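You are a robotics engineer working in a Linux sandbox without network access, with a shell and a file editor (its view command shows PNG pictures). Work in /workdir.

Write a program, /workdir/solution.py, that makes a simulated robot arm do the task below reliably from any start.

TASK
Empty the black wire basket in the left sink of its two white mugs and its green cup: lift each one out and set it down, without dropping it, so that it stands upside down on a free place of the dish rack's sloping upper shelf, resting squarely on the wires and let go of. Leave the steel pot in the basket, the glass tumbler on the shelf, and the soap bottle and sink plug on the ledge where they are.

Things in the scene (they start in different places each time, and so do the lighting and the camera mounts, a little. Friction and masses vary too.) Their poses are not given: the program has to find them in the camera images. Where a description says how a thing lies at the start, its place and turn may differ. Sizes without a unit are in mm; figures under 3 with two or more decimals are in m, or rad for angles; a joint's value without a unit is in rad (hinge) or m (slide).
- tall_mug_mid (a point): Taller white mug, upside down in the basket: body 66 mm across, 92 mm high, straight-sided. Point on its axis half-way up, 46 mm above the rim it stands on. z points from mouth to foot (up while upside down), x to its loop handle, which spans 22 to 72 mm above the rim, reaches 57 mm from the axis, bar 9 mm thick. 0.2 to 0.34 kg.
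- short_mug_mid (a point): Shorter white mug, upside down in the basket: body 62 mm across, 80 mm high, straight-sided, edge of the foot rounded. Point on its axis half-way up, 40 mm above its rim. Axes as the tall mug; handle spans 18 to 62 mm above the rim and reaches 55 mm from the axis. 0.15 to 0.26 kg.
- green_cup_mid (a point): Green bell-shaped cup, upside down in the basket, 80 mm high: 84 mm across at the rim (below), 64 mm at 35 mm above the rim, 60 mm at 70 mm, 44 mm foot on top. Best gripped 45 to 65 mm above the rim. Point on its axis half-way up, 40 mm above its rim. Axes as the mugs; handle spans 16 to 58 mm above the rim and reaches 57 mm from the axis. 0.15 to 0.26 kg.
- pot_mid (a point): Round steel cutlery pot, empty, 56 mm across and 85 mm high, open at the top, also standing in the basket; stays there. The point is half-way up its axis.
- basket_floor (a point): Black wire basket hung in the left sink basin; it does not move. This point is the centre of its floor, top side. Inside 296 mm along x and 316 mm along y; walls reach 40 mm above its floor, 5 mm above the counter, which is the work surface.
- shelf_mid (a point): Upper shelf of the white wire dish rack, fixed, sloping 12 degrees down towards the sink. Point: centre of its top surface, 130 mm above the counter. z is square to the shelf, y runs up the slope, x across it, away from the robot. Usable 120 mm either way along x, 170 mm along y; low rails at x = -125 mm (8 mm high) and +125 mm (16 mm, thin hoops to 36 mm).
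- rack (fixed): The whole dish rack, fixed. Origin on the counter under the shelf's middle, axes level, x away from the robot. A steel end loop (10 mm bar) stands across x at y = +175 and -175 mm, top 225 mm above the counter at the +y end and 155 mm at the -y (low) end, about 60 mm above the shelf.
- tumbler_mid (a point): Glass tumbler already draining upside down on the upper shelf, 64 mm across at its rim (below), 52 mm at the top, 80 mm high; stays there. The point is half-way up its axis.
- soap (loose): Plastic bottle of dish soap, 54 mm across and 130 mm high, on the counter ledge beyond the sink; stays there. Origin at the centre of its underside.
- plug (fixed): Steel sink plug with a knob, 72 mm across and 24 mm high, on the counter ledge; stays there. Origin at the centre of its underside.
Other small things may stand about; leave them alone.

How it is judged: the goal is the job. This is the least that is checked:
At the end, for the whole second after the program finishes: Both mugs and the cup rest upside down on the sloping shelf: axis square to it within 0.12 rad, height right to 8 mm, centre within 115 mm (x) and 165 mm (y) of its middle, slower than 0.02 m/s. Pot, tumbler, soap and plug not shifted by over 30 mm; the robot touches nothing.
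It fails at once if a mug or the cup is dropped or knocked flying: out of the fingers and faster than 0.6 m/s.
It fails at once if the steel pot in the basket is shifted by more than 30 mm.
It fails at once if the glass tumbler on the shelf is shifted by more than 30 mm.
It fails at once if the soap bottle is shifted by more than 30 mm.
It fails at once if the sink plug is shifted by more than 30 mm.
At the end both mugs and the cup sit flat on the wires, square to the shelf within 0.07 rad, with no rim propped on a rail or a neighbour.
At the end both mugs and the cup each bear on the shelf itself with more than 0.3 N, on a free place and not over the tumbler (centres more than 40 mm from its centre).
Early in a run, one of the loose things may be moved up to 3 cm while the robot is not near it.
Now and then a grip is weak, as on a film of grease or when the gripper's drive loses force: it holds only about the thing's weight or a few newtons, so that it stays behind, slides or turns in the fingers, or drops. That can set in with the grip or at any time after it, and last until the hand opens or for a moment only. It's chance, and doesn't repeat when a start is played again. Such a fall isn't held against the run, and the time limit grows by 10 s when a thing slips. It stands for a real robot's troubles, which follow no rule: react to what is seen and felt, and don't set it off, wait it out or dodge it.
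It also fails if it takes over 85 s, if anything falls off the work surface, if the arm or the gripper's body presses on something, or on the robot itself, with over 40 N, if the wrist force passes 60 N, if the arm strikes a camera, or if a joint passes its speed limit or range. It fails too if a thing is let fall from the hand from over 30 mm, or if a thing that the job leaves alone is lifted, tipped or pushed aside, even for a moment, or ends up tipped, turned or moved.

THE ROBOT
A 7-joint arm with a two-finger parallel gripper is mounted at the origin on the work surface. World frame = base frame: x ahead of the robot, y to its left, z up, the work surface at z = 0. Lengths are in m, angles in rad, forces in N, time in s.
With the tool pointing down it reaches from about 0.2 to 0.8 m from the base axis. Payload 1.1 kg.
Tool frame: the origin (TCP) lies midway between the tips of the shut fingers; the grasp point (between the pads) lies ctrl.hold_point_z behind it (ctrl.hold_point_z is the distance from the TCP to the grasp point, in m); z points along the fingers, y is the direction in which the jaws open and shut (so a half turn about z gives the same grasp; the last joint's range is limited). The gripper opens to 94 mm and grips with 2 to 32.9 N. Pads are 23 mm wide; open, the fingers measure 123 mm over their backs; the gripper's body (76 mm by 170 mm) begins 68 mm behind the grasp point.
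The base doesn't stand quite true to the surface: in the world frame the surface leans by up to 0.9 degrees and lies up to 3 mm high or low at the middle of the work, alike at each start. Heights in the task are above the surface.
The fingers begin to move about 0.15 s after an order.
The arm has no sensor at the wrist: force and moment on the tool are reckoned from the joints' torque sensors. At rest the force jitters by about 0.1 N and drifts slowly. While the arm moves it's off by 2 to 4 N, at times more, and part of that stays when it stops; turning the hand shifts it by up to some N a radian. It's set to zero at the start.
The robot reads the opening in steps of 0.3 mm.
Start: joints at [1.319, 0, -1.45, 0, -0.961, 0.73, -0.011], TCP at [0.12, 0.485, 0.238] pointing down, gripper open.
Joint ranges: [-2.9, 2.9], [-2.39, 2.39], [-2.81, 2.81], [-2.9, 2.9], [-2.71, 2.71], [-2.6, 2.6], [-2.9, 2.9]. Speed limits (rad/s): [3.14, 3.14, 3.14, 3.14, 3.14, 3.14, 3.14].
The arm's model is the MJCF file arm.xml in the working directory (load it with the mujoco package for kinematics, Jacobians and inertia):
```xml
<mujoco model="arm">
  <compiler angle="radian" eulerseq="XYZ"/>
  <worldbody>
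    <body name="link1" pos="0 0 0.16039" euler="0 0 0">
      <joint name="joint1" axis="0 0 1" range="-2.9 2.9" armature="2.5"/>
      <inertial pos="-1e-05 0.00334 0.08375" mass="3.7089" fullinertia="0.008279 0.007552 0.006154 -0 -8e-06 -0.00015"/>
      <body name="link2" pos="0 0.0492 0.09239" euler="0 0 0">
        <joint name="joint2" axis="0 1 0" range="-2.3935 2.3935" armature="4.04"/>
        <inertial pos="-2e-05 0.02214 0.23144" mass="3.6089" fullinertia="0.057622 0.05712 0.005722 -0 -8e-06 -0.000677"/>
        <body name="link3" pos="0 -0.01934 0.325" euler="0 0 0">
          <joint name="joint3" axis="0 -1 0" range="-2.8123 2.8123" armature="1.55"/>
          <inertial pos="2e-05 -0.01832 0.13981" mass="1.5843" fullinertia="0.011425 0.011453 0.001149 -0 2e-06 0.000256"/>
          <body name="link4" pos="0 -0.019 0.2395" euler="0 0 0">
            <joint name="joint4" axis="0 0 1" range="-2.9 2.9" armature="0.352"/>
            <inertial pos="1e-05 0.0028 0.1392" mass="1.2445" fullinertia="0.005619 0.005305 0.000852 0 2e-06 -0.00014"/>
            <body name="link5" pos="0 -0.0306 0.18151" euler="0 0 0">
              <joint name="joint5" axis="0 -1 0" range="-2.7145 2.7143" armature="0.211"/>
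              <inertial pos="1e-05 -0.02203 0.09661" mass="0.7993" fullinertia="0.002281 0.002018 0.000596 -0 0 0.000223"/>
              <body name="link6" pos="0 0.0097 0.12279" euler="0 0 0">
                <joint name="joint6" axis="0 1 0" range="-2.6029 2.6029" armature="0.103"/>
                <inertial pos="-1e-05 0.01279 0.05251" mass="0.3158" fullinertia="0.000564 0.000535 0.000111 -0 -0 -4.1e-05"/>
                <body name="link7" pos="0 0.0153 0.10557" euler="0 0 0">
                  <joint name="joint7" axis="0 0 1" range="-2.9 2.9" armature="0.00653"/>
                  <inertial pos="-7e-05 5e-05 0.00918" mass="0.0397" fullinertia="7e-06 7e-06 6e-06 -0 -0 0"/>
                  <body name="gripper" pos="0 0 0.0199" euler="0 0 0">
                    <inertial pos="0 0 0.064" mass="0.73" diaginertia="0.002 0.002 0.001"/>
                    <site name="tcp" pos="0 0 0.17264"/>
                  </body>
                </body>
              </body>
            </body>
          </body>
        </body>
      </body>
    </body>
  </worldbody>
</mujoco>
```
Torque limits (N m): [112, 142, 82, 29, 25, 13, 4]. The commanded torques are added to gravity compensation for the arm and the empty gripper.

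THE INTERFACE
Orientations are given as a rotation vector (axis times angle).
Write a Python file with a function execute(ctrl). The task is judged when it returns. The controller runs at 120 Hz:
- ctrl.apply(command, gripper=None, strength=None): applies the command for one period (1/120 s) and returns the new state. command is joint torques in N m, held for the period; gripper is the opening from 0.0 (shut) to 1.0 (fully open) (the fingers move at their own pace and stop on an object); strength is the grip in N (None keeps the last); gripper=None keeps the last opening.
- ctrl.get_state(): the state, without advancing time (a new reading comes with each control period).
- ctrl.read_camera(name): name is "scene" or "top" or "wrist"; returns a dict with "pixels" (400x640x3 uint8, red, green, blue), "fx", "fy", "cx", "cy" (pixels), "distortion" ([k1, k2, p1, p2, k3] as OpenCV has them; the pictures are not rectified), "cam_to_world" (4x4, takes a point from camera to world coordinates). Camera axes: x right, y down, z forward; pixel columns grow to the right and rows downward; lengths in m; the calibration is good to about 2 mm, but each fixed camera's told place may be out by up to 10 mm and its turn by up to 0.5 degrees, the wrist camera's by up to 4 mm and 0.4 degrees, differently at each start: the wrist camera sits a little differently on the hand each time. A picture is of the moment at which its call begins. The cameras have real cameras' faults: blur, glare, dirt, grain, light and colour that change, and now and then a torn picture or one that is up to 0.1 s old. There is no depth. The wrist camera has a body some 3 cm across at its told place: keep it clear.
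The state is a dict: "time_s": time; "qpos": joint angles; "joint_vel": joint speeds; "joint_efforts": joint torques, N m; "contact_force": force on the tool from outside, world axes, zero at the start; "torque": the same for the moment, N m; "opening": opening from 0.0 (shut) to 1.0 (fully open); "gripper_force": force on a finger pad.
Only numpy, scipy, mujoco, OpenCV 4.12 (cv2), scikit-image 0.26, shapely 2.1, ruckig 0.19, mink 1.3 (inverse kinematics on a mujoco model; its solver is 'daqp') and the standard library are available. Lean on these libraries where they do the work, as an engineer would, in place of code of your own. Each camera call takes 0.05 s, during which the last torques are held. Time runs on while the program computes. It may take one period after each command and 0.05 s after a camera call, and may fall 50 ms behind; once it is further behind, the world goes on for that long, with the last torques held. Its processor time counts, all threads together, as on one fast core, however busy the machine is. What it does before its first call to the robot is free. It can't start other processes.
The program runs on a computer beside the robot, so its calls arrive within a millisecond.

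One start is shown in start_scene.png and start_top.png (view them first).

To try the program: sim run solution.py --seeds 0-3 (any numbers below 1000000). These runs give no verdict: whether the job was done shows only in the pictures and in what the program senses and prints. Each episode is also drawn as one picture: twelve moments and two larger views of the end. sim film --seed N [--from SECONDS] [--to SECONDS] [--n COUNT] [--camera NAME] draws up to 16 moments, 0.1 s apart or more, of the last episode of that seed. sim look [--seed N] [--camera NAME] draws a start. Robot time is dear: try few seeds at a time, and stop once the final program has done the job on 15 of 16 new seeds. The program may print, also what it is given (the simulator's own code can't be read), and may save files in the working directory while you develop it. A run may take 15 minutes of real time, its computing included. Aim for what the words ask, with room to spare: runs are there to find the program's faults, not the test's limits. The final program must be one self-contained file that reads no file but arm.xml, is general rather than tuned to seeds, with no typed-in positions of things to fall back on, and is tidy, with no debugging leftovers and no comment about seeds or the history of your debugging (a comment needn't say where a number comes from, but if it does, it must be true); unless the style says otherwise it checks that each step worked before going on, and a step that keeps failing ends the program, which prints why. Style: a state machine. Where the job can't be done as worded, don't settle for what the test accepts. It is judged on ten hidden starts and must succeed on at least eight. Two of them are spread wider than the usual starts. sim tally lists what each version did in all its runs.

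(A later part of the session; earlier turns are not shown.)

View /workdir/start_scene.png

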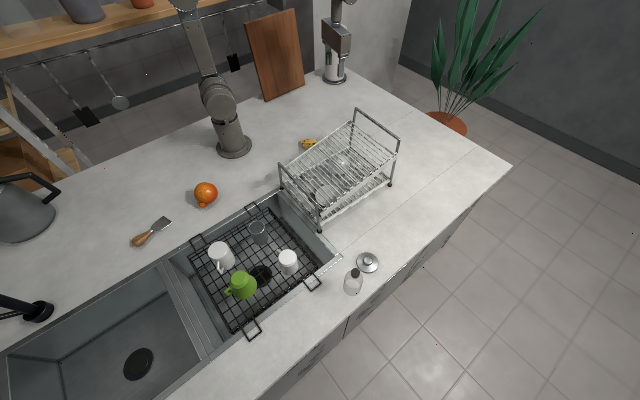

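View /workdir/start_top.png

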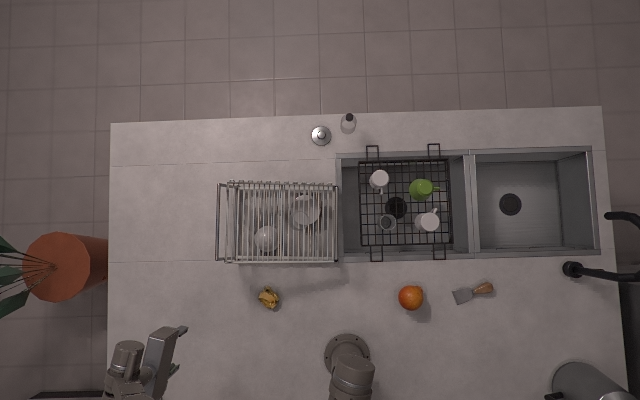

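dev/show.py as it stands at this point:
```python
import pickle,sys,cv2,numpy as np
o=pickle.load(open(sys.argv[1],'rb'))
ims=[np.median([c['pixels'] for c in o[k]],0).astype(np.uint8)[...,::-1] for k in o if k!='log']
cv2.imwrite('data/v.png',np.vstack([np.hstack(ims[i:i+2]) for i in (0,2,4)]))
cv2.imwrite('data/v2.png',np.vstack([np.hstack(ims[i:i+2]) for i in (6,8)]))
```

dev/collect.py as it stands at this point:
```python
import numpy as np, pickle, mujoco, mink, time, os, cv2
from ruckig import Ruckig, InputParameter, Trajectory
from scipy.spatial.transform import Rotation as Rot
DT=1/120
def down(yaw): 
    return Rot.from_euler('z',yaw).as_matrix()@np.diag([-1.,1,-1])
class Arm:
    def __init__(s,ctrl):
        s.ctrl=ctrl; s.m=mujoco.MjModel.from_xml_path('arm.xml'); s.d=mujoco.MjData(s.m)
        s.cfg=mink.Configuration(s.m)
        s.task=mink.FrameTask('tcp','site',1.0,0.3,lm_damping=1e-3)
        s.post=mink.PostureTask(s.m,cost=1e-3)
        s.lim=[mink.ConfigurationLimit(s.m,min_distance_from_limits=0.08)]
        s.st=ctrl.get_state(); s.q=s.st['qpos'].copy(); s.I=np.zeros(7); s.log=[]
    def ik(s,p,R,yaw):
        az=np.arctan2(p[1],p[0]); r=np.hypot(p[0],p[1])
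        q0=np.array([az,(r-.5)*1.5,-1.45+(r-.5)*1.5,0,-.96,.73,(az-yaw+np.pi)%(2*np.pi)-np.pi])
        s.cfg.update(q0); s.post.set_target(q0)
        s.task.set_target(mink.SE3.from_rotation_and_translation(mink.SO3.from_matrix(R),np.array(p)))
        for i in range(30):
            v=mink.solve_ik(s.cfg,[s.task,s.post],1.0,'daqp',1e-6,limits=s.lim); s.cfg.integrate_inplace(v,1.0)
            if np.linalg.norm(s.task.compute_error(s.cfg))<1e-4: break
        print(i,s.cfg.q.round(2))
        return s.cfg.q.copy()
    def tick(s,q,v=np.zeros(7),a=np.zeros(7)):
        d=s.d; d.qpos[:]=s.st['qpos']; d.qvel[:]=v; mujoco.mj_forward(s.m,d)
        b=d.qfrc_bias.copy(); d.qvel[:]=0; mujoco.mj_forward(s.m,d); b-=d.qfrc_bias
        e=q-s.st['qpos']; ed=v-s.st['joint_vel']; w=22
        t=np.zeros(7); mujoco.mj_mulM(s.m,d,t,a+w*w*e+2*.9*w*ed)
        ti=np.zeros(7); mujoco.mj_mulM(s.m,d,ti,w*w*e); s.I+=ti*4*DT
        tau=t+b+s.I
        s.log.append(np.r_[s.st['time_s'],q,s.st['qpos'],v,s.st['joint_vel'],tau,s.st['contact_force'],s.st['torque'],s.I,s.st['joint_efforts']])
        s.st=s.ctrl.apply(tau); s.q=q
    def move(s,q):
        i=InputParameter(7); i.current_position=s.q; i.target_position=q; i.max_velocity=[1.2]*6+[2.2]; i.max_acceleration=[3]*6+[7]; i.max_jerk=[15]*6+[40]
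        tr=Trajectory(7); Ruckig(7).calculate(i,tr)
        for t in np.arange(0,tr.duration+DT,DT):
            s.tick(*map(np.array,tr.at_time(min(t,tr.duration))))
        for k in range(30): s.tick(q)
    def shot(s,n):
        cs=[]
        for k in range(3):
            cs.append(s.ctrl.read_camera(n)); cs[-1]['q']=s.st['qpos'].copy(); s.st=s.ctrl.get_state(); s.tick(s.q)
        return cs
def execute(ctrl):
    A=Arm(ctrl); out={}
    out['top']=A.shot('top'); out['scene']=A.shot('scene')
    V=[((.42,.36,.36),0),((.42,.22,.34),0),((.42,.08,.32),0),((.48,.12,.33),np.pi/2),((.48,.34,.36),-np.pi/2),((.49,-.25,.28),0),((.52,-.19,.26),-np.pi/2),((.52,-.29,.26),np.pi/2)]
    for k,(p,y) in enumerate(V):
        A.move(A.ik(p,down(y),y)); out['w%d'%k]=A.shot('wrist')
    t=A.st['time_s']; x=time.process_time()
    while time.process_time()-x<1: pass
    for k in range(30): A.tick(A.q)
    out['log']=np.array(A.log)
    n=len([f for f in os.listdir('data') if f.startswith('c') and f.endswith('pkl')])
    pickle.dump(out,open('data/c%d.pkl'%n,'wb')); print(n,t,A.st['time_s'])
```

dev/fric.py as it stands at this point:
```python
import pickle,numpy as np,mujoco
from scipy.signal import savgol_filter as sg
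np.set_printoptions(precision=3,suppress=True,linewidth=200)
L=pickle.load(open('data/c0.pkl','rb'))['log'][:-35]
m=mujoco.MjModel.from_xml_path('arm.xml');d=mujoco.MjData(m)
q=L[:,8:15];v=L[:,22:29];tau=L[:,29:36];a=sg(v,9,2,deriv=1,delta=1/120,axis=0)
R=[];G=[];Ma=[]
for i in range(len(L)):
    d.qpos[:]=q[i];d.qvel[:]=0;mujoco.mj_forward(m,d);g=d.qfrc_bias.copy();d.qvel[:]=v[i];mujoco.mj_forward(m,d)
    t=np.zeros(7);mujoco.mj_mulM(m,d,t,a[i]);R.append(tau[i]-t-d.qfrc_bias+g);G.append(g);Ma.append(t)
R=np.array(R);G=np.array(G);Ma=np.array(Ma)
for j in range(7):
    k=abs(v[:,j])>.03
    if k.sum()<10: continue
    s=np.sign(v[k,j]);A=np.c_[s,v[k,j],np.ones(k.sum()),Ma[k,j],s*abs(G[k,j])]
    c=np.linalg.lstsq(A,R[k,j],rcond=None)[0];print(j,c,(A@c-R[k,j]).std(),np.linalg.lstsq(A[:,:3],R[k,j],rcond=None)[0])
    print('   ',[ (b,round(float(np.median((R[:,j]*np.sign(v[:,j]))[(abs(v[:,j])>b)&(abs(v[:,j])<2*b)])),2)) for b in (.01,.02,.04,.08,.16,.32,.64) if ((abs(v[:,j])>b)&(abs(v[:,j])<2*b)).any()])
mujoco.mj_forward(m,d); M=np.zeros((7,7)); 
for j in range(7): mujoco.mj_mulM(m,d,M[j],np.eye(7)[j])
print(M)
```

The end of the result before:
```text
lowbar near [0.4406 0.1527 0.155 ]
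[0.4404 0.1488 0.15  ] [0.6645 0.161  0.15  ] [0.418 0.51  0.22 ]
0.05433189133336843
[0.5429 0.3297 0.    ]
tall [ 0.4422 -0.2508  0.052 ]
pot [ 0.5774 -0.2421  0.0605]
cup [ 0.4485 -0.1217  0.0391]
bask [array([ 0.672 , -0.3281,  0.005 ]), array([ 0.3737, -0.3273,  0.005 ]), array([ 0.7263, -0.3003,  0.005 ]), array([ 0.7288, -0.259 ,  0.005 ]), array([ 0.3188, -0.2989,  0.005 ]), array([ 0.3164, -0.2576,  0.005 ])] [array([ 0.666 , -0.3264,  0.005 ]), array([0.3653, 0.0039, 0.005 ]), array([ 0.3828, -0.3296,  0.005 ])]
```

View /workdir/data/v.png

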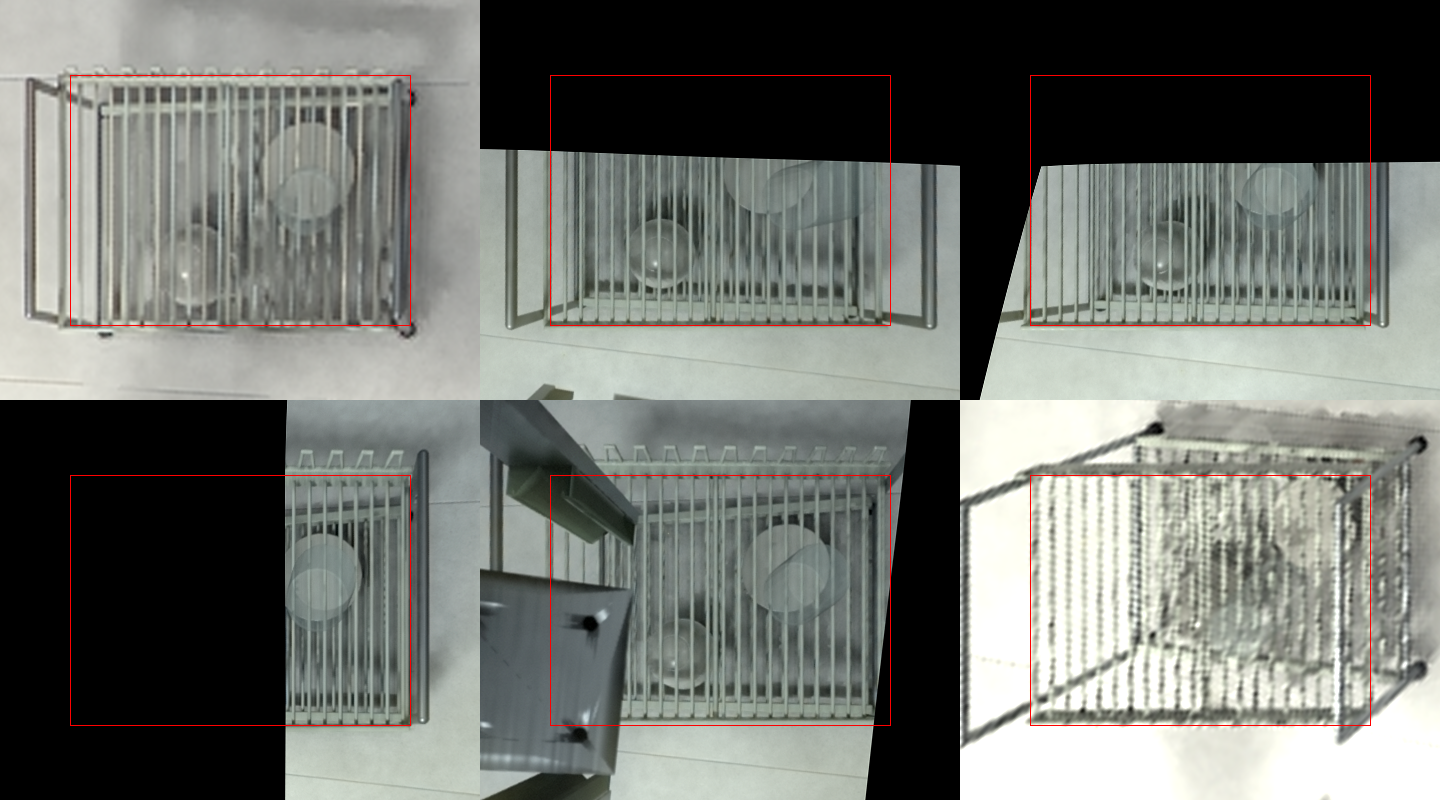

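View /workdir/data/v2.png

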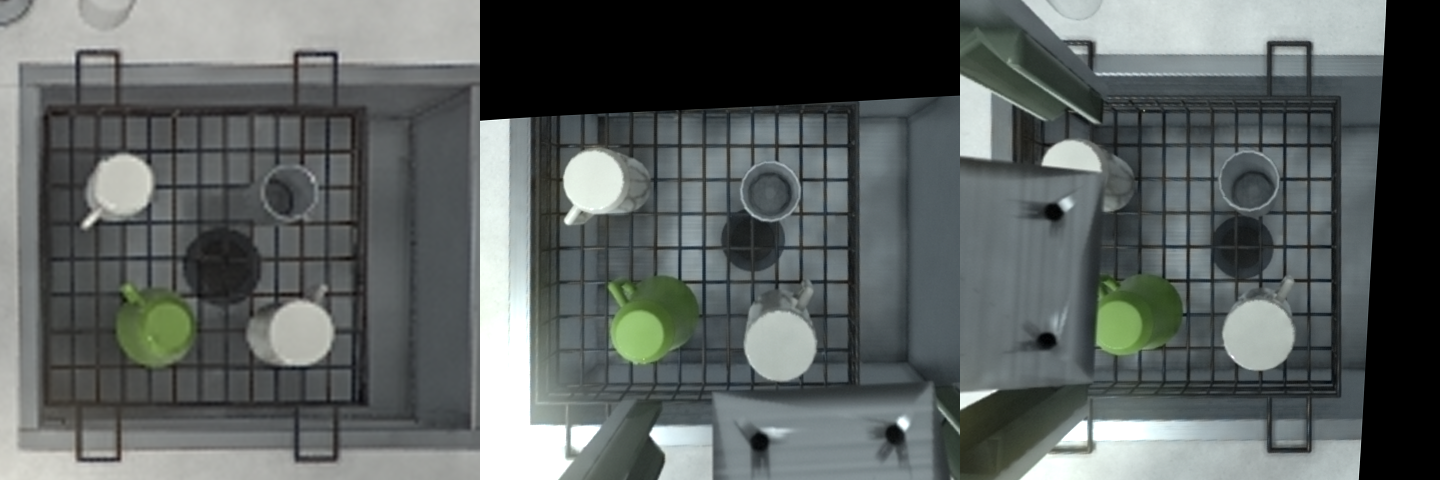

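```bash
cd /workdir; cat > dev/p1_head.py <<'E'
"""Move two mugs and a cup from the sink basket to the dish rack's sloping shelf."""
from dataclasses import dataclass

import cv2
import mink
import mujoco
import numpy as np
from ruckig import ControlInterface, InputParameter, Ruckig, Trajectory
from scipy.interpolate import CubicSpline
from scipy.spatial.transform import Rotation, Slerp

cv2.setNumThreads(1)

DT = 1 / 120
UP = np.array([0.0, 0.0, 1.0])
MAX_OPENING = 0.094

BASKET_HALF = np.array([0.148, 0.158])
BASKET_FLOOR = -0.035
BASKET_RIM = 0.005
SHELF_HEIGHT = 0.130
SHELF_SLOPE = np.radians(12)
SHELF_HALF = np.array([0.120, 0.170])
RACK_BARS = ((-0.175, 0.150), (0.175, 0.220))   # y and z of the end loops' top bars
POT_RADIUS, POT_HEIGHT = 0.028, 0.085
TUMBLER_RIM, TUMBLER_FOOT, TUMBLER_HEIGHT = 0.032, 0.026, 0.080


class Failure(Exception):
    """A step cannot be completed; the message says why."""


def wrap(angle):
    return (angle + np.pi) % (2 * np.pi) - np.pi


def unit(v):
    return v / np.linalg.norm(v, axis=-1, keepdims=True)


def heading(angle):
    """Level unit vector(s) at the given angle(s) from the x axis."""
    return np.stack([np.cos(angle), np.sin(angle), np.zeros_like(angle)], -1)


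def turn(axis, angle):
    return Rotation.from_euler(axis, angle).as_matrix()


def hand_down(yaw):
    """Tool pointing down, the wrist camera on the side that `yaw` points to."""
    return turn("z", yaw) @ np.diag([-1.0, 1.0, -1.0])


E
cat > dev/p2_arm.py <<'E'
# ---------------------------------------------------------------------------- motion

class Arm:
    """Computed-torque servo with friction compensation, and the moves built on it."""

    BANDWIDTH, DAMPING = 34.0, 0.8
    DRY_FRICTION = np.array([8.7, 10.0, 6.2, 2.0, 1.25, 0.79, 0.21])
    VISCOUS_FRICTION = np.array([11.1, 4.0, 3.4, 1.5, 0.75, 0.32, 0.19])
    TORQUE_LIMIT = np.array([112, 142, 82, 29, 25, 13, 4])
    JOINT_SPEED = np.array([1.2, 1.2, 1.2, 1.2, 1.2, 1.4, 2.2])
    JOINT_ACCELERATION = np.array([3.0, 3.0, 3.0, 3.0, 3.0, 4.0, 7.0])
    WRIST_RANGE = 2.75

    def __init__(self):
        self.model = mujoco.MjModel.from_xml_path("arm.xml")
        self.model.opt.gravity[:] = 0       # the robot compensates its own weight
        self.data = mujoco.MjData(self.model)
        self.configuration = mink.Configuration(self.model)
        self.pose_task = mink.FrameTask("tcp", "site", 1.0, 0.3, lm_damping=1e-2)
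        self.posture_task = mink.PostureTask(self.model, np.array([0, 0, 0, 0, 2e-3, 0, 0]))
        self.limits = [mink.ConfigurationLimit(self.model, min_distance_from_limits=0.08)]
        self.friction_scale = np.ones(7)
        self.integral = np.zeros(7)
        self.payload = 0.0
        self.gripper = self.strength = None

    def connect(self, ctrl):
        self.ctrl = ctrl
        self.state = ctrl.get_state()
        self.home = np.array(self.state["qpos"])
        self.target = self.home.copy()
        self.posture_task.set_target(self.home)

    @property
    def time(self):
        return self.state["time_s"]

    @property
    def opening(self):
        return self.state["opening"] * MAX_OPENING

    def pose(self, q=None):
        """Measured TCP position and rotation, or those at the joint angles `q`."""
        self.data.qpos[:] = self.state["qpos"] if q is None else q
        mujoco.mj_kinematics(self.model, self.data)
        return self.data.site_xpos[0].copy(), self.data.site_xmat[0].reshape(3, 3).copy()

    def wrist_angle(self, position, rotation):
        """Roughly where the last joint stands in this pose."""
        return wrap(np.arctan2(position[1], position[0]) - np.arctan2(-rotation[0, 1], rotation[1, 1]))

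    def solve(self, position, rotation, seed=None):
        if seed is None:
            seed = self.home.copy()
            seed[0] = np.arctan2(position[1], position[0])
            seed[6] = np.clip(self.wrist_angle(position, rotation), -self.WRIST_RANGE, self.WRIST_RANGE)
        self.configuration.update(seed)
        self.pose_task.set_target(mink.SE3.from_rotation_and_translation(
            mink.SO3.from_matrix(rotation), np.asarray(position)))
        for _ in range(30):
            step = mink.solve_ik(self.configuration, [self.pose_task, self.posture_task],
                                 1.0, "daqp", 1e-6, limits=self.limits)
            self.configuration.integrate_inplace(step, 1.0)
            if np.abs(step).max() < 2e-3:
                break
        if np.linalg.norm(self.pose_task.compute_error(self.configuration)) > 2e-3:
            raise Failure(f"the arm cannot reach {np.round(position, 3)}")
        return self.configuration.q.copy()

    def servo(self, q, speed=np.zeros(7), acceleration=np.zeros(7)):
        """One control period towards the given joint state."""
        model, data, w = self.model, self.data, self.BANDWIDTH
        error = q - self.state["qpos"]
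        correction = w * w * error + 2 * self.DAMPING * w * (speed - self.state["joint_vel"])
        data.qpos[:], data.qvel[:] = self.state["qpos"], speed
        mujoco.mj_forward(model, data)
        feedback, inertial, jacobian = np.zeros(7), np.zeros(7), np.zeros((3, 7))
        mujoco.mj_mulM(model, data, feedback, correction)
        mujoco.mj_mulM(model, data, inertial, acceleration)
        mujoco.mj_jacSite(model, data, jacobian, None, 0)
        direction = np.tanh(speed / 0.004)
        friction = self.DRY_FRICTION * direction + self.VISCOUS_FRICTION * speed
        share = np.clip(feedback / self.DRY_FRICTION, -0.5, 0.5)
        self.friction_scale += 2.5 * DT * share * np.tanh(speed / 0.05)
        self.friction_scale = np.clip(self.friction_scale, 0.4, 2.0)
        self.integral += DT * (2.0 * feedback - 1.0 * self.integral)
        self.integral = np.clip(self.integral, -0.5 * self.DRY_FRICTION, 0.5 * self.DRY_FRICTION)
        torque = (feedback + inertial + data.qfrc_bias + self.friction_scale * friction
                  + self.integral + jacobian[2] * self.payload)
        self.target = q
        self.state = self.ctrl.apply(np.clip(torque, -self.TORQUE_LIMIT, self.TORQUE_LIMIT),
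                                     gripper=self.gripper, strength=self.strength)

    def hold(self, seconds):
        """Stand still; returns the mean outside force over the second half of that time."""
        forces = []
        for _ in range(max(2, round(seconds / DT))):
            self.servo(self.target)
            forces.append(self.state["contact_force"])
        return np.mean(forces[len(forces) // 2:], axis=0)

    def follow(self, knots, speed, acceleration, stop=None):
        """Run along the joint-space path through `knots` at the given limits of path per second.

        Brakes as soon as `stop()` is true, and returns whether it did.
        """
        path = CubicSpline(np.linspace(0, 1, len(knots)), knots)
        slope = np.abs(path(np.linspace(0, 1, 20), 1)).max(0) + 1e-6
        request, profile, planner = InputParameter(1), Trajectory(1), Ruckig(1)
        acceleration = min(acceleration, (self.JOINT_ACCELERATION / slope).min(), 1e3)
        request.target_position = [1.0]
        request.max_velocity = [min(speed, (self.JOINT_SPEED / slope).min(), 1e2)]
        request.max_acceleration, request.max_jerk = [acceleration], [8 * acceleration]
        planner.calculate(request, profile)
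        clock, stopped = 0.0, False
        while clock < profile.duration:
            clock = min(clock + DT, profile.duration)
            (s,), (ds,), (dds,) = profile.at_time(clock)
            self.servo(path(s), path(s, 1) * ds, path(s, 1) * dds + path(s, 2) * ds * ds)
            if stop and not stopped and stop():
                request.control_interface = ControlInterface.Velocity
                request.current_position, request.current_velocity = [s], [ds]
                request.max_acceleration, request.max_jerk = [2 * acceleration], [80 * acceleration]
                planner.calculate(request, profile)
                clock, stopped = 0.0, True
        self.hold(2 * DT)
        return stopped

    def swing(self, position, rotation):
        """Joint-space move, for use well above everything."""
        self.follow([self.target, self.solve(position, rotation)], np.inf, np.inf)

    def line(self, position, rotation=None, speed=0.35, acceleration=1.2, stop=None):
        """Straight move of the TCP. The hand turns the way that the last joint's range allows."""
        start, start_rotation = self.pose(self.target)
        rotation = start_rotation if rotation is None else rotation
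        spin = 0.0
        if Rotation.from_matrix(start_rotation.T @ rotation).magnitude() > 1.0:
            spin = self.solve(position, rotation)[6] - self.target[6]
        rest = Slerp([0, 1], Rotation.from_matrix([start_rotation, rotation @ turn("z", -spin)]))
        length = max(np.linalg.norm(position - start), 1e-4)
        knots = [self.target]
        for s in np.linspace(0, 1, 4 + int(length / 0.06))[1:]:
            knots.append(self.solve(start + s * (position - start),
                                    rest(s).as_matrix() @ turn("z", s * spin), knots[-1]))
        self.hold(2 * DT)
        return self.follow(knots, speed / length, acceleration / length, stop)

    def set_gripper(self, opening, strength=None):
        self.gripper = float(np.clip(opening / MAX_OPENING, 0, 1))
        self.strength = strength

    def look(self, camera, frames=3):
        """A View made of several pictures taken at rest."""
        self.hold(0.15)
        shots = [self.ctrl.read_camera(camera) for _ in range(frames)]
        self.state = self.ctrl.get_state()
        return View(shots, *self.pose()) if camera == "wrist" else View(shots)


E
cat > dev/p3_view.py <<'E'
# ---------------------------------------------------------------------------- vision

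def smooth(image, sigma):
    return cv2.GaussianBlur(image, (0, 0), sigma)


def peak(score):
    return np.unravel_index(np.argmax(score), score.shape)


def grid(centre, half, step):
    """Level grid of points about `centre`; array axis 0 runs along x, axis 1 along y."""
    axes = [np.arange(-round(h / step), round(h / step) + 1) * step for h in np.broadcast_to(half, 2)]
    x, y = np.meshgrid(*axes, indexing="ij")
    return np.stack([x, y, np.zeros_like(x)], -1) + centre


class View:
    """A picture, with exposure and grain evened out over a few frames, and its geometry."""

    CLEAR_ROWS = 228      # the wrist camera sees the hand below this row

    def __init__(self, shots, hand_position=None, hand_rotation=None):
        frames = [shot["pixels"].astype(np.float32) for shot in shots]
        gains = np.array([frame[::4, ::4].mean((0, 1)) for frame in frames])
        frames = [frame * (np.median(gains, 0) / gain) for frame, gain in zip(frames, gains)]
        a, b, c = frames[0], frames[len(frames) // 2], frames[-1]
        self.log = np.log(np.maximum(np.minimum(a, b), np.minimum(np.maximum(a, b), c)) + 6)
        self.light = self.log.mean(2)
        self.green = self.log[..., 1] - 0.5 * (self.log[..., 0] + self.log[..., 2])
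        self.green -= np.median(self.green[::4, ::4])
        shot = shots[-1]
        self.matrix = np.array([[shot["fx"], 0, shot["cx"]], [0, shot["fy"], shot["cy"]], [0, 0, 1]])
        self.distortion = np.array(shot["distortion"], float)
        pose = np.array(shot["cam_to_world"], float)
        self.origin, self.rotation = pose[:3, 3], pose[:3, :3]
        self.hand_position, self.hand_rotation = hand_position, hand_rotation
        self.rows = len(self.light) if hand_position is None else self.CLEAR_ROWS

    def project(self, points):
        """Pixels of world points. Vectorised, as cv2.projectPoints is slow on large grids."""
        local = (points - self.origin).astype(np.float32) @ self.rotation.astype(np.float32)
        depth = np.maximum(local[..., 2], 1e-3)
        x, y = local[..., 0] / depth, local[..., 1] / depth
        k1, k2, p1, p2, k3 = self.distortion.tolist()
        (fx, _, cx), (_, fy, cy), _ = self.matrix.tolist()
        r = np.minimum(x * x + y * y, 1.6)
        radial = 1 + r * (k1 + r * (k2 + r * k3))
        return np.stack([fx * (x * radial + 2 * p1 * x * y + p2 * (r + 2 * x * x)) + cx,
                         fy * (y * radial + 2 * p2 * x * y + p1 * (r + 2 * y * y)) + cy], -1)

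    def sample(self, image, points):
        """Values of `image` at a 2-D array of world points, and which of them are in clear view."""
        pixels = self.project(points)
        seen = ((pixels > 1) & (pixels < [image.shape[1] - 2, self.rows - 2])).all(-1)
        return cv2.remap(image, pixels, None, cv2.INTER_LINEAR, borderMode=cv2.BORDER_REPLICATE), seen


@dataclass
class Rack:
    centre: np.ndarray      # middle of the shelf's top surface
    yaw: float

    @property
    def rotation(self):
        return turn("z", self.yaw) @ turn("x", SHELF_SLOPE)

    @property
    def normal(self):
        return self.rotation[:, 2]

    def to_world(self, points):
        return points @ self.rotation.T + self.centre

    def to_shelf(self, points):
        return (points - self.centre) @ self.rotation


def workspace_grid(height, step):
    """Everything ahead of the robot that is within its reach."""
    return grid(np.array([0.5, 0.0, height]), (0.4, 0.75), step)


def find_basket(top):
    """Centre of the basket's rim: a rectangle of thin black wire with dark mesh inside it."""
    step = 0.004
    points = workspace_grid(BASKET_RIM, step)
    light, _ = top.sample(top.light, points)
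    along_x, along_y = (cv2.morphologyEx(light, cv2.MORPH_BLACKHAT, np.ones(size, np.uint8))
                        for size in ((1, 5), (5, 1)))
    nx, ny = np.round((BASKET_HALF + 0.002) / step).astype(int)
    ends, sides = cv2.blur(along_x, (3, 2 * nx)), cv2.blur(along_y, (2 * ny, 3))
    walls = [np.roll(ends, k, 1) for k in (-ny, ny)] + [np.roll(sides, k, 0) for k in (-nx, nx)]
    mesh = np.minimum(*(cv2.blur(wires, (2 * ny, 2 * nx)) for wires in (along_x, along_y)))
    darkness = np.clip(np.percentile(light, 75) - cv2.blur(light, (2 * ny, 2 * nx)), 0, None)
    return points[peak(np.prod(np.maximum(walls, 0), 0) ** 0.25 * mesh * darkness)]


def wire_direction(light, weight):
    """Angle from array axis 0 of the stripes in a rectified picture."""
    gx, gy = cv2.Scharr(light, -1, 0, 1), cv2.Scharr(light, -1, 1, 0)
    doubled = (gy - 1j * gx) ** 2
    angle = 0.0
    for tolerance in (0.8, 0.3, 0.2):
        near = np.abs(np.angle(doubled * np.exp(-2j * angle))) < tolerance
        angle = 0.5 * np.angle((doubled * weight * near).sum())
    return float(angle)


def find_rack(top):
    """Rough pose of the rack: the shelf-sized patch that is most striped across y."""
    step = 0.003
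    points = workspace_grid(SHELF_HEIGHT, step)
    light, _ = top.sample(top.light, points)
    fine = light - smooth(light, 2.0)
    across, along = (np.minimum(np.abs(np.gradient(fine, axis=axis)), 0.05) for axis in (1, 0))
    nx, ny = np.round(2 * SHELF_HALF / step).astype(int)
    centre = points[peak(cv2.blur(across - along, (ny, nx)))]
    inside = (np.abs(points - centre)[..., :2] < 0.8 * SHELF_HALF).all(-1)
    return Rack(centre, wire_direction(smooth(light, 0.7), inside))


def viewpoint(mount, target, offset, yaw):
    """Tool pose that puts the wrist camera at `target + offset`, `target` amid its clear view."""
    position, rotation = mount
    sight = rotation @ unit(np.array([0.0, -0.22, 1.0]))
    tilt, _ = Rotation.align_vectors([-unit(np.array(offset, float))], [hand_down(yaw) @ sight])
    hand = tilt.as_matrix() @ hand_down(yaw)
    return target + offset - hand @ position, hand


E
cat > dev/p9_collect.py <<'E'
import pickle,os
def execute(ctrl):
    A=Arm(); A.connect(ctrl); out={}; log=[]
    rc=ctrl.read_camera; shots=[]
    class C:
        get_state=staticmethod(ctrl.get_state)
        def read_camera(s,n):
            c=rc(n); shots.append(c); return c
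        def apply(s,t,**k):
            st=ctrl.apply(t,**k); log.append(np.r_[st['time_s'],A.target,st['qpos'],st['joint_vel'],st['joint_vel'],t,st['contact_force'],st['torque'],A.friction_scale]); return st
    A.ctrl=C()
    def look(k,n='wrist'):
        v=A.look(n); out[k]=(shots[-3:],v.hand_position,v.hand_rotation); return v
    top=look('top','top'); look('scene','scene')
    w=A.look('wrist',1); mount=(w.hand_rotation.T@(w.origin-w.hand_position),w.hand_rotation.T@w.rotation)
    b=find_basket(top); r=find_rack(top); print(b,r,A.time)
    p,R=A.pose(); A.line(p+[0,0,.14])
    for k,off in enumerate([(0.0,.13,.42),(-.10,0,.42),(0,-.13,.42)]):
        A.swing(*viewpoint(mount,r.centre+[0,0,.03],off,0.0)); look('r%d'%k); print(A.time,A.target.round(2))
    for k,y in enumerate([-np.pi/2,np.pi/2]):
        A.swing(*viewpoint(mount,b+[0,0,.04],(0,0,.46),y)); look('b%d'%k); print(A.time,A.target.round(2))
    print(A.friction_scale.round(2))
    out['log']=np.array(log)
    n=len([f for f in os.listdir('data') if f.startswith('c') and f.endswith('pkl')])
    pickle.dump(out,open('data/c%d.pkl'%n,'wb')); print(n)
E
cat dev/p1* dev/p2* dev/p3* > dev/lib.py; cat dev/lib.py dev/p9* > dev/collect2.py
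python3 -c "
import sys,time;sys.path.insert(0,'dev')
from lib import *
import pickle
o=pickle.load(open('data/c0.pkl','rb'));t=time.time();v=View(o['top']);print(time.time()-t,find_basket(v),find_rack(v),time.time()-t)" && sim run dev/collect2.py --seeds 2
```

```text
0.017850875854492188 [ 0.512 -0.152  0.005] Rack(centre=array([0.539, 0.408, 0.13 ]), yaw=0.054234180599451065) 0.04321455955505371
seed 2: ran (10.65 s)
  peaks (forces smoothed over 0.04 s; joint_speed as a share of its limit): {'wrist_N': 1.68, 'joint_speed': 0.71}
  printed:
    [ 0.512 -0.288  0.005] Rack(centre=array([0.572, 0.165, 0.13 ]), yaw=0.08249453455209732) 0.8
    3.0833 [ 0.64  0.35 -0.71 -0.34 -0.96  1.22  0.44]
    4.5 [ 0.43 -0.29 -1.4  -0.13 -0.96  0.8   0.39]
    5.8 [-0.11  0.01 -1.1   0.33 -0.96  1.02  0.06]
    7.0667 [-0.38  0.14 -1.08 -0.06 -0.96  0.93  1.17]
    9.35 [-0.64  0.48 -0.68  0.06 -0.96  1.06 -2.19]
    [0.99 1.05 0.99 0.79 1.01 1.   0.93]
    1
seed 2 drawn, picture: /workdir/pics/film_3_2.png
1 run
```

```bash
cd /workdir; cat > dev/show.py <<'E'
import pickle,sys,cv2,numpy as np
o=pickle.load(open(sys.argv[1],'rb'))
ims=[np.median([c['pixels'] for c in o[k][0]],0).astype(np.uint8)[...,::-1] for k in o if k not in('log','scene')]
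cv2.imwrite('data/v.png',np.vstack([np.hstack(ims[i:i+2]) for i in (0,2,4)]))
E
python3 dev/show.py data/c1.pkl; python3 -c "
import pickle,numpy as np
np.set_printoptions(precision=2,suppress=True,linewidth=200)
L=pickle.load(open('data/c1.pkl','rb'))['log']
for r in list(L[50:560:8]): print('%.2f'%r[0],(r[1:8]-r[8:15])*1e3,r[36:39],r[42:49])
print(np.abs(np.diff(L[:,29:36],axis=0)).mean(0))
"
```

View /workdir/data/v.png

```text
0.72 [ 0.02  0.    0.03 -0.01 -0.02  0.02  0.02] [-0.07 -0.32 -0.38] [1. 1. 1. 1. 1. 1. 1.]
0.84 [ 0.03 -0.02  0.08 -0.01 -0.01  0.05 -0.01] [ 0.14 -0.1  -0.19] [1. 1. 1. 1. 1. 1. 1.]
0.91 [ 0.04 -0.18 -0.57 -0.02 -0.02 -0.59 -0.01] [ 0.41 -0.16 -1.76] [1. 1. 1. 1. 1. 1. 1.]
0.97 [ 0.03  0.16 -1.67 -0.02 -0.17 -2.06  0.01] [-0.02  0.01 -0.57] [1. 1. 1. 1. 1. 1. 1.]
1.04 [ 0.04  0.26 -2.92 -0.01 -0.33 -3.34  0.02] [ 0.65 -1.7  -0.37] [1. 1. 1. 1. 1. 1. 1.]
1.11 [ 0.01  0.17 -4.24 -0.01 -0.31 -4.71  0.02] [-1.21 -2.05 -0.44] [1. 1. 1. 1. 1. 1. 1.]
1.18 [ 0.02  0.05 -5.44  0.01 -0.23 -5.57  0.01] [-0.28 -1.6  -0.38] [1.   1.   1.   1.   1.   0.99 1.  ]
1.24 [ 0.02 -0.44 -6.15 -0.01 -0.56 -5.91  0.01] [0.7  1.36 0.37] [1.   1.01 1.   1.   1.   0.99 1.  ]
1.31 [ 0.02 -0.82 -6.05  0.03 -0.81 -5.62  0.02] [-0.52 -0.28  0.19] [1.   1.   0.99 1.   1.01 0.99 1.  ]
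1.38 [ 0.   -0.91 -5.06  0.03 -0.6  -4.48  0.03] [ 1.79 -1.19 -0.09] [1.   1.01 0.99 1.   1.   0.99 1.  ]
1.44 [ 0.03 -0.72 -3.61  0.02 -0.42 -3.08  0.03] [ 1.22 -1.13 -0.71] [1.   1.   0.99 1.   1.   0.99 1.  ]
1.51 [ 0.01 -0.46 -2.04  0.03 -0.35 -1.71  0.04] [ 0.36 -1.74 -0.88] [1.   1.   0.99 1.   1.   0.99 1.  ]
1.57 [ 0.02 -0.15 -0.54  0.05 -0.34 -0.57  0.04] [ 0.54 -1.43 -0.17] [1.   1.01 0.99 1.   1.   0.99 1.  ]
1.64 [ 0.03  0.08  0.11  0.01 -0.34  0.01  0.02] [ 0.52 -1.84 -0.68] [1.   1.01 0.99 1.   1.   1.   1.  ]
1.71 [-0.02  0.11  0.22 -0.06 -0.3   0.05  0.12] [-0.99 -1.52 -0.96] [1.   1.01 1.   1.   1.   1.   1.  ]
1.77 [ 0.91 -0.45 -0.63  1.02 -0.28 -0.11  0.98] [-1.65 -1.43 -1.11] [1.01 1.01 0.99 0.99 1.   1.   1.01]
1.84 [ 2.65 -1.32 -1.77  2.   -0.27 -0.94 -1.88] [-1.31 -1.06 -2.24] [1.01 1.01 0.99 0.96 1.   1.   1.01]
1.91 [ 4.34 -2.14 -2.82  2.78 -0.21 -1.5  -3.91] [-1.98 -0.1   0.77] [1.01 1.01 0.99 0.94 1.   1.   1.01]
1.98 [ 6.   -2.92 -3.89  3.53 -0.16 -1.97 -5.61] [-1.1  -0.65 -1.33] [1.02 1.01 0.99 0.92 1.   0.99 1.01]
2.04 [ 7.7  -3.72 -4.93  4.39 -0.08 -2.45 -7.19] [-1.9  -2.01 -1.24] [1.02 1.01 0.99 0.9  1.   0.99 1.  ]
2.11 [ 9.29 -4.45 -5.92  5.15  0.01 -2.89 -8.69] [-2.31 -0.11 -1.11] [1.02 1.01 0.99 0.88 1.   0.99 1.  ]
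2.17 [10.09 -4.83 -6.42  5.54  0.16 -3.08 -9.76] [-0.01 -1.15  0.4 ] [1.01 1.02 0.99 0.87 1.   1.   1.  ]
2.24 [10.06 -4.78 -6.4   5.44  0.29 -3.07 -9.97] [-2.17  1.53  0.26] [1.01 1.02 0.99 0.85 1.   1.   0.99]
2.31 [ 9.6  -4.55 -6.1   5.14  0.44 -2.86 -9.56] [-0.79 -0.03  0.79] [1.   1.03 0.99 0.84 1.01 1.   0.98]
2.38 [ 8.16 -3.86 -5.21  4.34  0.55 -2.37 -8.46] [ 0.11 -1.55  0.25] [1.   1.03 0.99 0.83 1.01 1.   0.98]
2.44 [ 6.36 -3.05 -4.15  3.33  0.69 -1.83 -6.75] [-0.85 -1.9  -1.96] [1.01 1.04 0.99 0.83 1.01 1.   0.97]
2.51 [ 4.7  -2.22 -3.06  2.4   0.8  -1.24 -4.95] [-0.15 -1.68 -1.09] [1.01 1.04 0.99 0.83 1.01 1.   0.97]
2.58 [ 3.04 -1.48 -2.02  1.52  0.86 -0.7  -3.26] [-0.42 -1.35  0.38] [1.01 1.04 0.99 0.84 1.01 1.   0.96]
2.64 [ 1.38 -0.68 -0.97  0.63  0.91 -0.19 -1.6 ] [ 0.47 -3.28  0.15] [1.01 1.04 0.99 0.84 1.01 1.   0.96]
2.71 [ 0.16 -0.1  -0.22 -0.08  0.91  0.18 -0.22] [-0.89 -2.33  1.58] [1.02 1.04 0.99 0.85 1.01 1.   0.96]
2.77 [-0.14  0.09 -0.01 -0.32  0.94  0.34  0.21] [-0.6  -1.52  1.78] [1.02 1.05 0.99 0.85 1.01 1.   0.97]
2.84 [-0.13  0.05 -0.   -0.28  0.91  0.36  0.21] [-0.59 -1.95  1.53] [1.02 1.05 0.99 0.85 1.01 1.   0.97]
2.91 [-0.11  0.07  0.01 -0.31  0.91  0.34  0.18] [-0.74 -1.79  1.43] [1.02 1.05 0.99 0.85 1.01 1.   0.97]
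3.12 [-0.2   0.04  0.   -0.24  0.88  0.23  0.17] [-0.36 -1.43  1.24] [1.02 1.05 0.99 0.85 1.01 1.   0.97]
3.19 [ 0.37  1.03  1.16 -0.44  0.89  0.83 -0.14] [-0.26 -1.55  1.46] [1.02 1.06 0.99 0.85 1.01 1.01 0.97]
3.26 [ 0.95  2.72  2.88 -1.04  0.86  2.03 -1.16] [-0.11 -1.43  1.11] [1.01 1.07 0.99 0.84 1.01 1.01 0.97]
3.33 [ 1.45  4.31  4.55 -1.61  0.82  3.05 -2.89] [ 0.49 -1.08  1.61] [1.01 1.07 1.   0.84 1.01 1.01 0.98]
3.39 [ 1.95  5.88  6.21 -2.15  0.73  4.12  0.11] [ 1.69 -1.    0.26] [1.   1.07 1.   0.83 1.01 1.01 0.98]
3.46 [ 2.44  7.49  7.9  -2.66  0.64  5.18  1.18] [ 0.67 -0.73  0.03] [1.   1.08 1.   0.83 1.01 1.01 0.98]
3.52 [ 2.89  8.94  9.36 -3.14  0.5   6.09  1.34] [ 0.21 -2.51  0.89] [1.   1.07 1.   0.82 1.01 1.   0.97]
3.59 [ 3.07  9.54 10.02 -3.32  0.39  6.44  1.25] [ 0.98 -2.01  2.12] [1.   1.07 1.   0.81 1.01 1.   0.97]
3.66 [ 3.01  9.43 10.02 -3.29  0.28  6.36  1.13] [-1.43 -1.39 -0.66] [1.   1.07 1.   0.81 1.   1.   0.97]
3.73 [ 2.9   9.02  9.54 -3.11  0.19  5.96  0.99] [-1.59 -1.75 -0.07] [1.   1.07 1.   0.8  1.   1.   0.97]
3.79 [ 2.43  7.7   8.11 -2.62  0.08  5.04  0.79] [-1.55 -1.68  1.35] [1.   1.06 1.   0.8  1.   1.01 0.97]
3.86 [ 1.95  6.03  6.41 -2.07 -0.01  3.95  0.6 ] [-1.34 -1.15  1.05] [1.   1.06 1.   0.8  1.   1.01 0.97]
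3.92 [ 1.43  4.49  4.77 -1.48 -0.07  2.9   0.43] [-1.26 -1.4   1.16] [1.   1.05 1.   0.8  1.   1.01 0.97]
3.99 [ 0.92  2.94  3.09 -0.93 -0.13  1.83  0.27] [-0.88 -1.44  0.12] [1.   1.05 1.   0.8  1.   1.02 0.97]
4.06 [ 0.43  1.38  1.42 -0.39 -0.14  0.76  0.08] [ 0.06 -2.22 -0.1 ] [1.   1.04 1.   0.8  1.   1.02 0.97]
4.12 [ 0.05  0.24  0.24  0.   -0.2   0.04 -0.27] [ 0.22 -2.13  0.81] [1.   1.04 1.   0.81 1.   1.02 0.97]
4.19 [-0.13 -0.04 -0.04  0.15 -0.23 -0.18 -0.32] [ 0.3  -1.95  0.89] [1.   1.04 1.   0.81 1.   1.02 0.97]
4.26 [-0.12 -0.05 -0.05  0.16 -0.21 -0.15 -0.34] [ 0.47 -2.06  0.97] [1.   1.04 1.   0.81 1.   1.02 0.97]
4.33 [-0.09 -0.04 -0.03  0.15 -0.21 -0.16 -0.3 ] [ 0.54 -1.94  0.79] [1.   1.04 1.   0.81 1.   1.02 0.97]
4.54 [-0.05  0.04  0.04  0.14 -0.17 -0.06 -0.51] [ 0.36 -2.09  1.27] [1.   1.04 1.01 0.81 1.   1.02 0.97]
4.61 [ 1.18 -0.76 -0.66 -1.04 -0.19 -0.38 -0.73] [ 0.26 -1.38  0.92] [1.   1.04 1.01 0.81 1.   1.03 0.98]
4.67 [ 2.95 -1.73 -1.66 -2.58 -0.19 -1.21  2.24] [-0.42 -1.64  0.95] [1.   1.03 1.   0.8  1.   1.03 0.98]
4.74 [ 4.62 -2.7  -2.6  -4.09 -0.19 -1.95  4.04] [-0.14 -0.55  0.02] [1.   1.02 1.   0.8  1.   1.03 0.98]
4.81 [ 6.28 -3.54 -3.48 -5.58 -0.21 -2.65  5.5 ] [-0.39 -0.27 -0.88] [1.   1.02 1.   0.79 1.   1.03 0.98]
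4.88 [ 7.93 -4.47 -4.41 -7.02 -0.23 -3.33  6.89] [-0.62 -1.16 -0.3 ] [1.   1.02 1.   0.78 1.   1.03 0.97]
4.94 [ 9.05 -5.03 -4.99 -7.96 -0.25 -3.8   7.93] [-1.6  -1.61  0.02] [1.   1.01 1.   0.76 1.   1.03 0.97]
5.01 [ 9.26 -5.13 -5.07 -8.08 -0.25 -3.92  8.17] [-0.96  0.49 -1.99] [1.   1.02 1.   0.75 1.   1.03 0.97]
5.08 [ 8.51 -4.7  -4.69 -7.37 -0.29 -3.62  7.63] [-0.72 -1.13 -0.26] [0.99 1.02 1.   0.74 1.   1.02 0.97]
5.14 [ 6.89 -3.82 -3.78 -5.94 -0.32 -2.97  6.35] [-1.1  -2.41 -0.03] [0.99 1.02 1.   0.74 1.   1.02 0.96]
5.21 [ 5.19 -2.88 -2.87 -4.37 -0.33 -2.29  4.8 ] [-2.46 -2.02  0.4 ] [1.   1.03 1.   0.75 1.   1.02 0.96]
5.28 [ 3.52 -1.99 -1.96 -2.9  -0.34 -1.6   3.25] [-1.61 -1.78 -0.39] [1.   1.03 1.   0.75 1.   1.02 0.96]
[0.36 0.56 0.26 0.05 0.02 0.02 0.  ]
```

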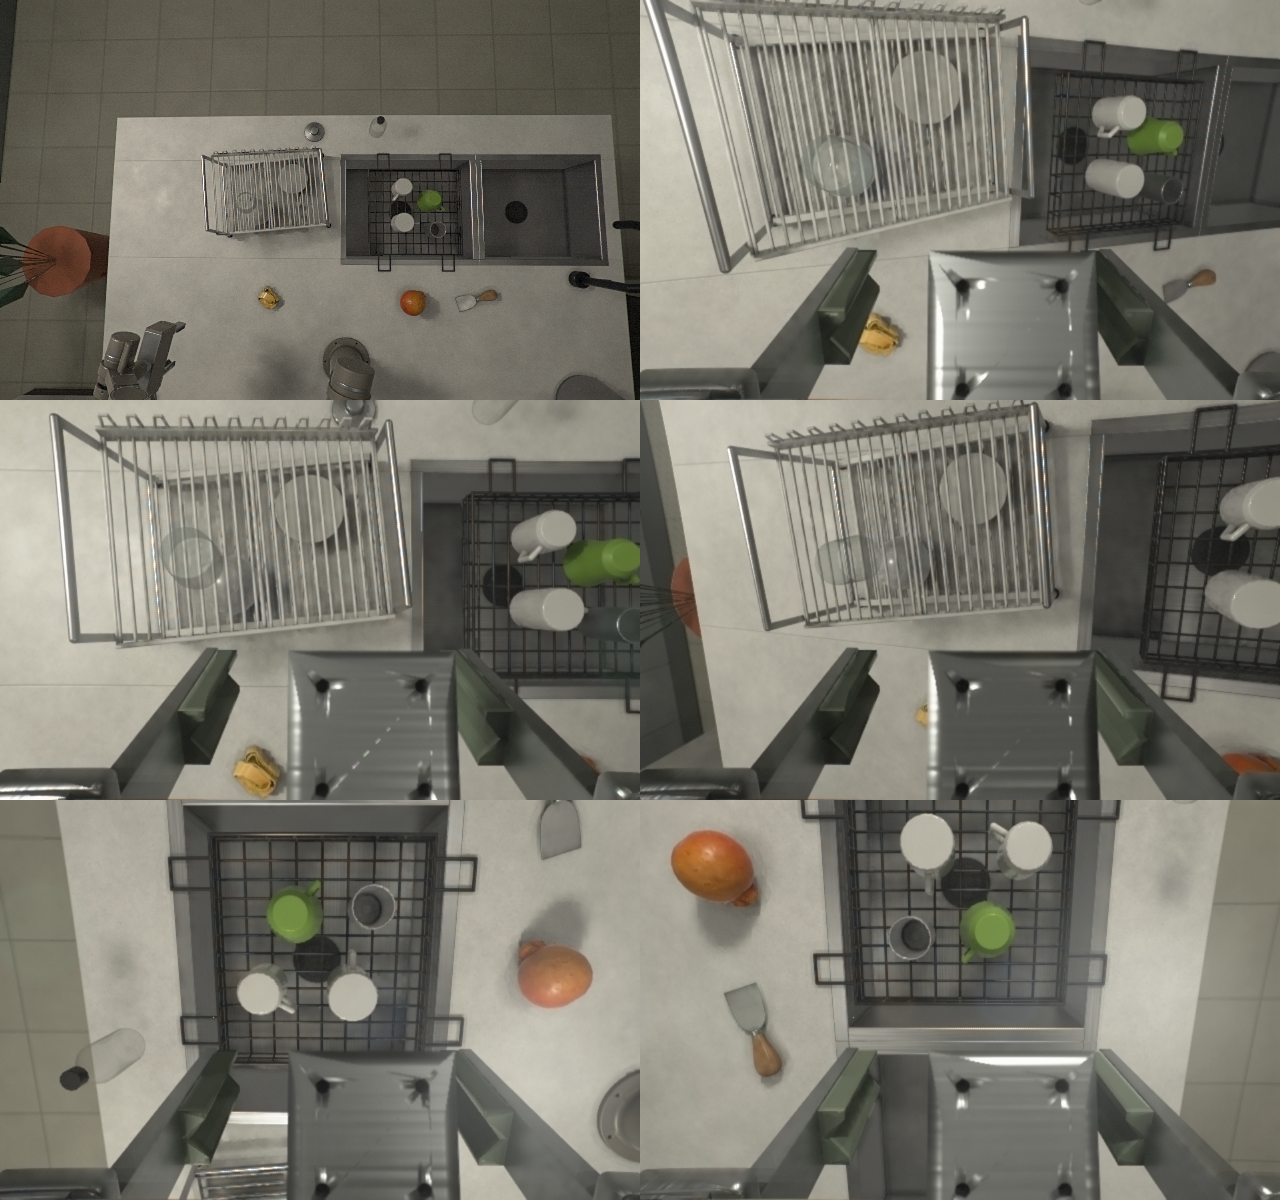

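```bash
cd /workdir; python3 - <<'E'
s=open('dev/p3_view.py').read()
a=s.index('def find_basket'); b=s.index('def wire_direction')
s=s[:a]+'''def find_basket(top):
    """Centre of the basket's rim, by matching its black rim and four hangers as a line drawing."""
    step = 0.004
    points = workspace_grid(BASKET_RIM, step)
    light, _ = top.sample(top.light, points)
    wires = smooth(cv2.morphologyEx(light, cv2.MORPH_BLACKHAT, np.ones((5, 5), np.uint8)), 0.8)
    darkness = np.percentile(light, 75) - cv2.blur(light, (60, 60))
    half = round(HANGER_REACH / step) + 10
    x, y = BASKET_HALF + 0.002
    rim = [[(-x, -y), (-x, y), (x, y), (x, -y), (-x, -y)]]
    hangers = [[[(i * x, j * HANGER_SPAN[0]), (i * HANGER_REACH, j * HANGER_SPAN[0]),
                 (i * HANGER_REACH, j * HANGER_SPAN[1]), (i * x, j * HANGER_SPAN[1])]]
               for i in (-1, 1) for j in (-1, 1)]
    scores = []
    for yaw in np.radians([-4, -2, 0, 2, 4]):
        parts = []
        for lines in [rim] + hangers:
            drawing = np.zeros((2 * half + 1,) * 2, np.float32)
            pixels = (np.array(lines) @ turn("z", yaw)[:2, :2].T / step + half)[..., ::-1]
            cv2.polylines(drawing, np.round(pixels).astype(np.int32), False, 1.0)
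            parts.append(cv2.filter2D(wires, -1, drawing / drawing.sum()))
        scores.append(np.sqrt(np.maximum(parts, 0)).sum(0))
    return points[peak(np.max(scores, 0) * np.clip(darkness, 0, 0.4))]


'''+s[b:]
open('dev/p3_view.py','w').write(s)
s=open('dev/p1_head.py').read()
s=s.replace("SHELF_HEIGHT =","HANGER_REACH, HANGER_SPAN = 0.204, (0.088, 0.129)     # the basket's hangers, in x and y\nSHELF_HEIGHT =")
open('dev/p1_head.py','w').write(s)
s=open('dev/p2_arm.py').read()
s=s.replace("6.2, 2.0,","6.2, 1.5,").replace("3.4, 1.5,","3.4, 1.0,")
open('dev/p2_arm.py','w').write(s)
E
cat dev/p1* dev/p2* dev/p3* > dev/lib.py
cat > dev/t2.py <<'E'
from lib import *
import pickle,time
out=[]
for n in (0,1):
    o=pickle.load(open('data/c%d.pkl'%n,'rb'));v=View(o['top'] if n==0 else o['top'][0]);t=time.time();print(find_basket(v),time.time()-t)
    points = workspace_grid(SHELF_HEIGHT, .003)
    light, _ = v.sample(v.light, points)
    fine = light - smooth(light, 2.0)
    across, along = (np.minimum(np.abs(np.gradient(fine, axis=axis)), 0.05) for axis in (1, 0))
    out.append(np.hstack([np.exp(light),smooth(across-along,2)*4000+100,cv2.blur(across-along,(113,80))*8000+50]))
cv2.imwrite('data/v.png',np.vstack(out))
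E
python3 dev/t2.py
```

View /workdir/data/v.png

```text
[ 0.512 -0.156  0.005] 0.09038901329040527
[ 0.512 -0.24   0.005] 0.08272242546081543
[ WARN:0@0.509] global loadsave.cpp:1063 imwrite_ Unsupported depth image for selected encoder is fallbacked to CV_8U.
```

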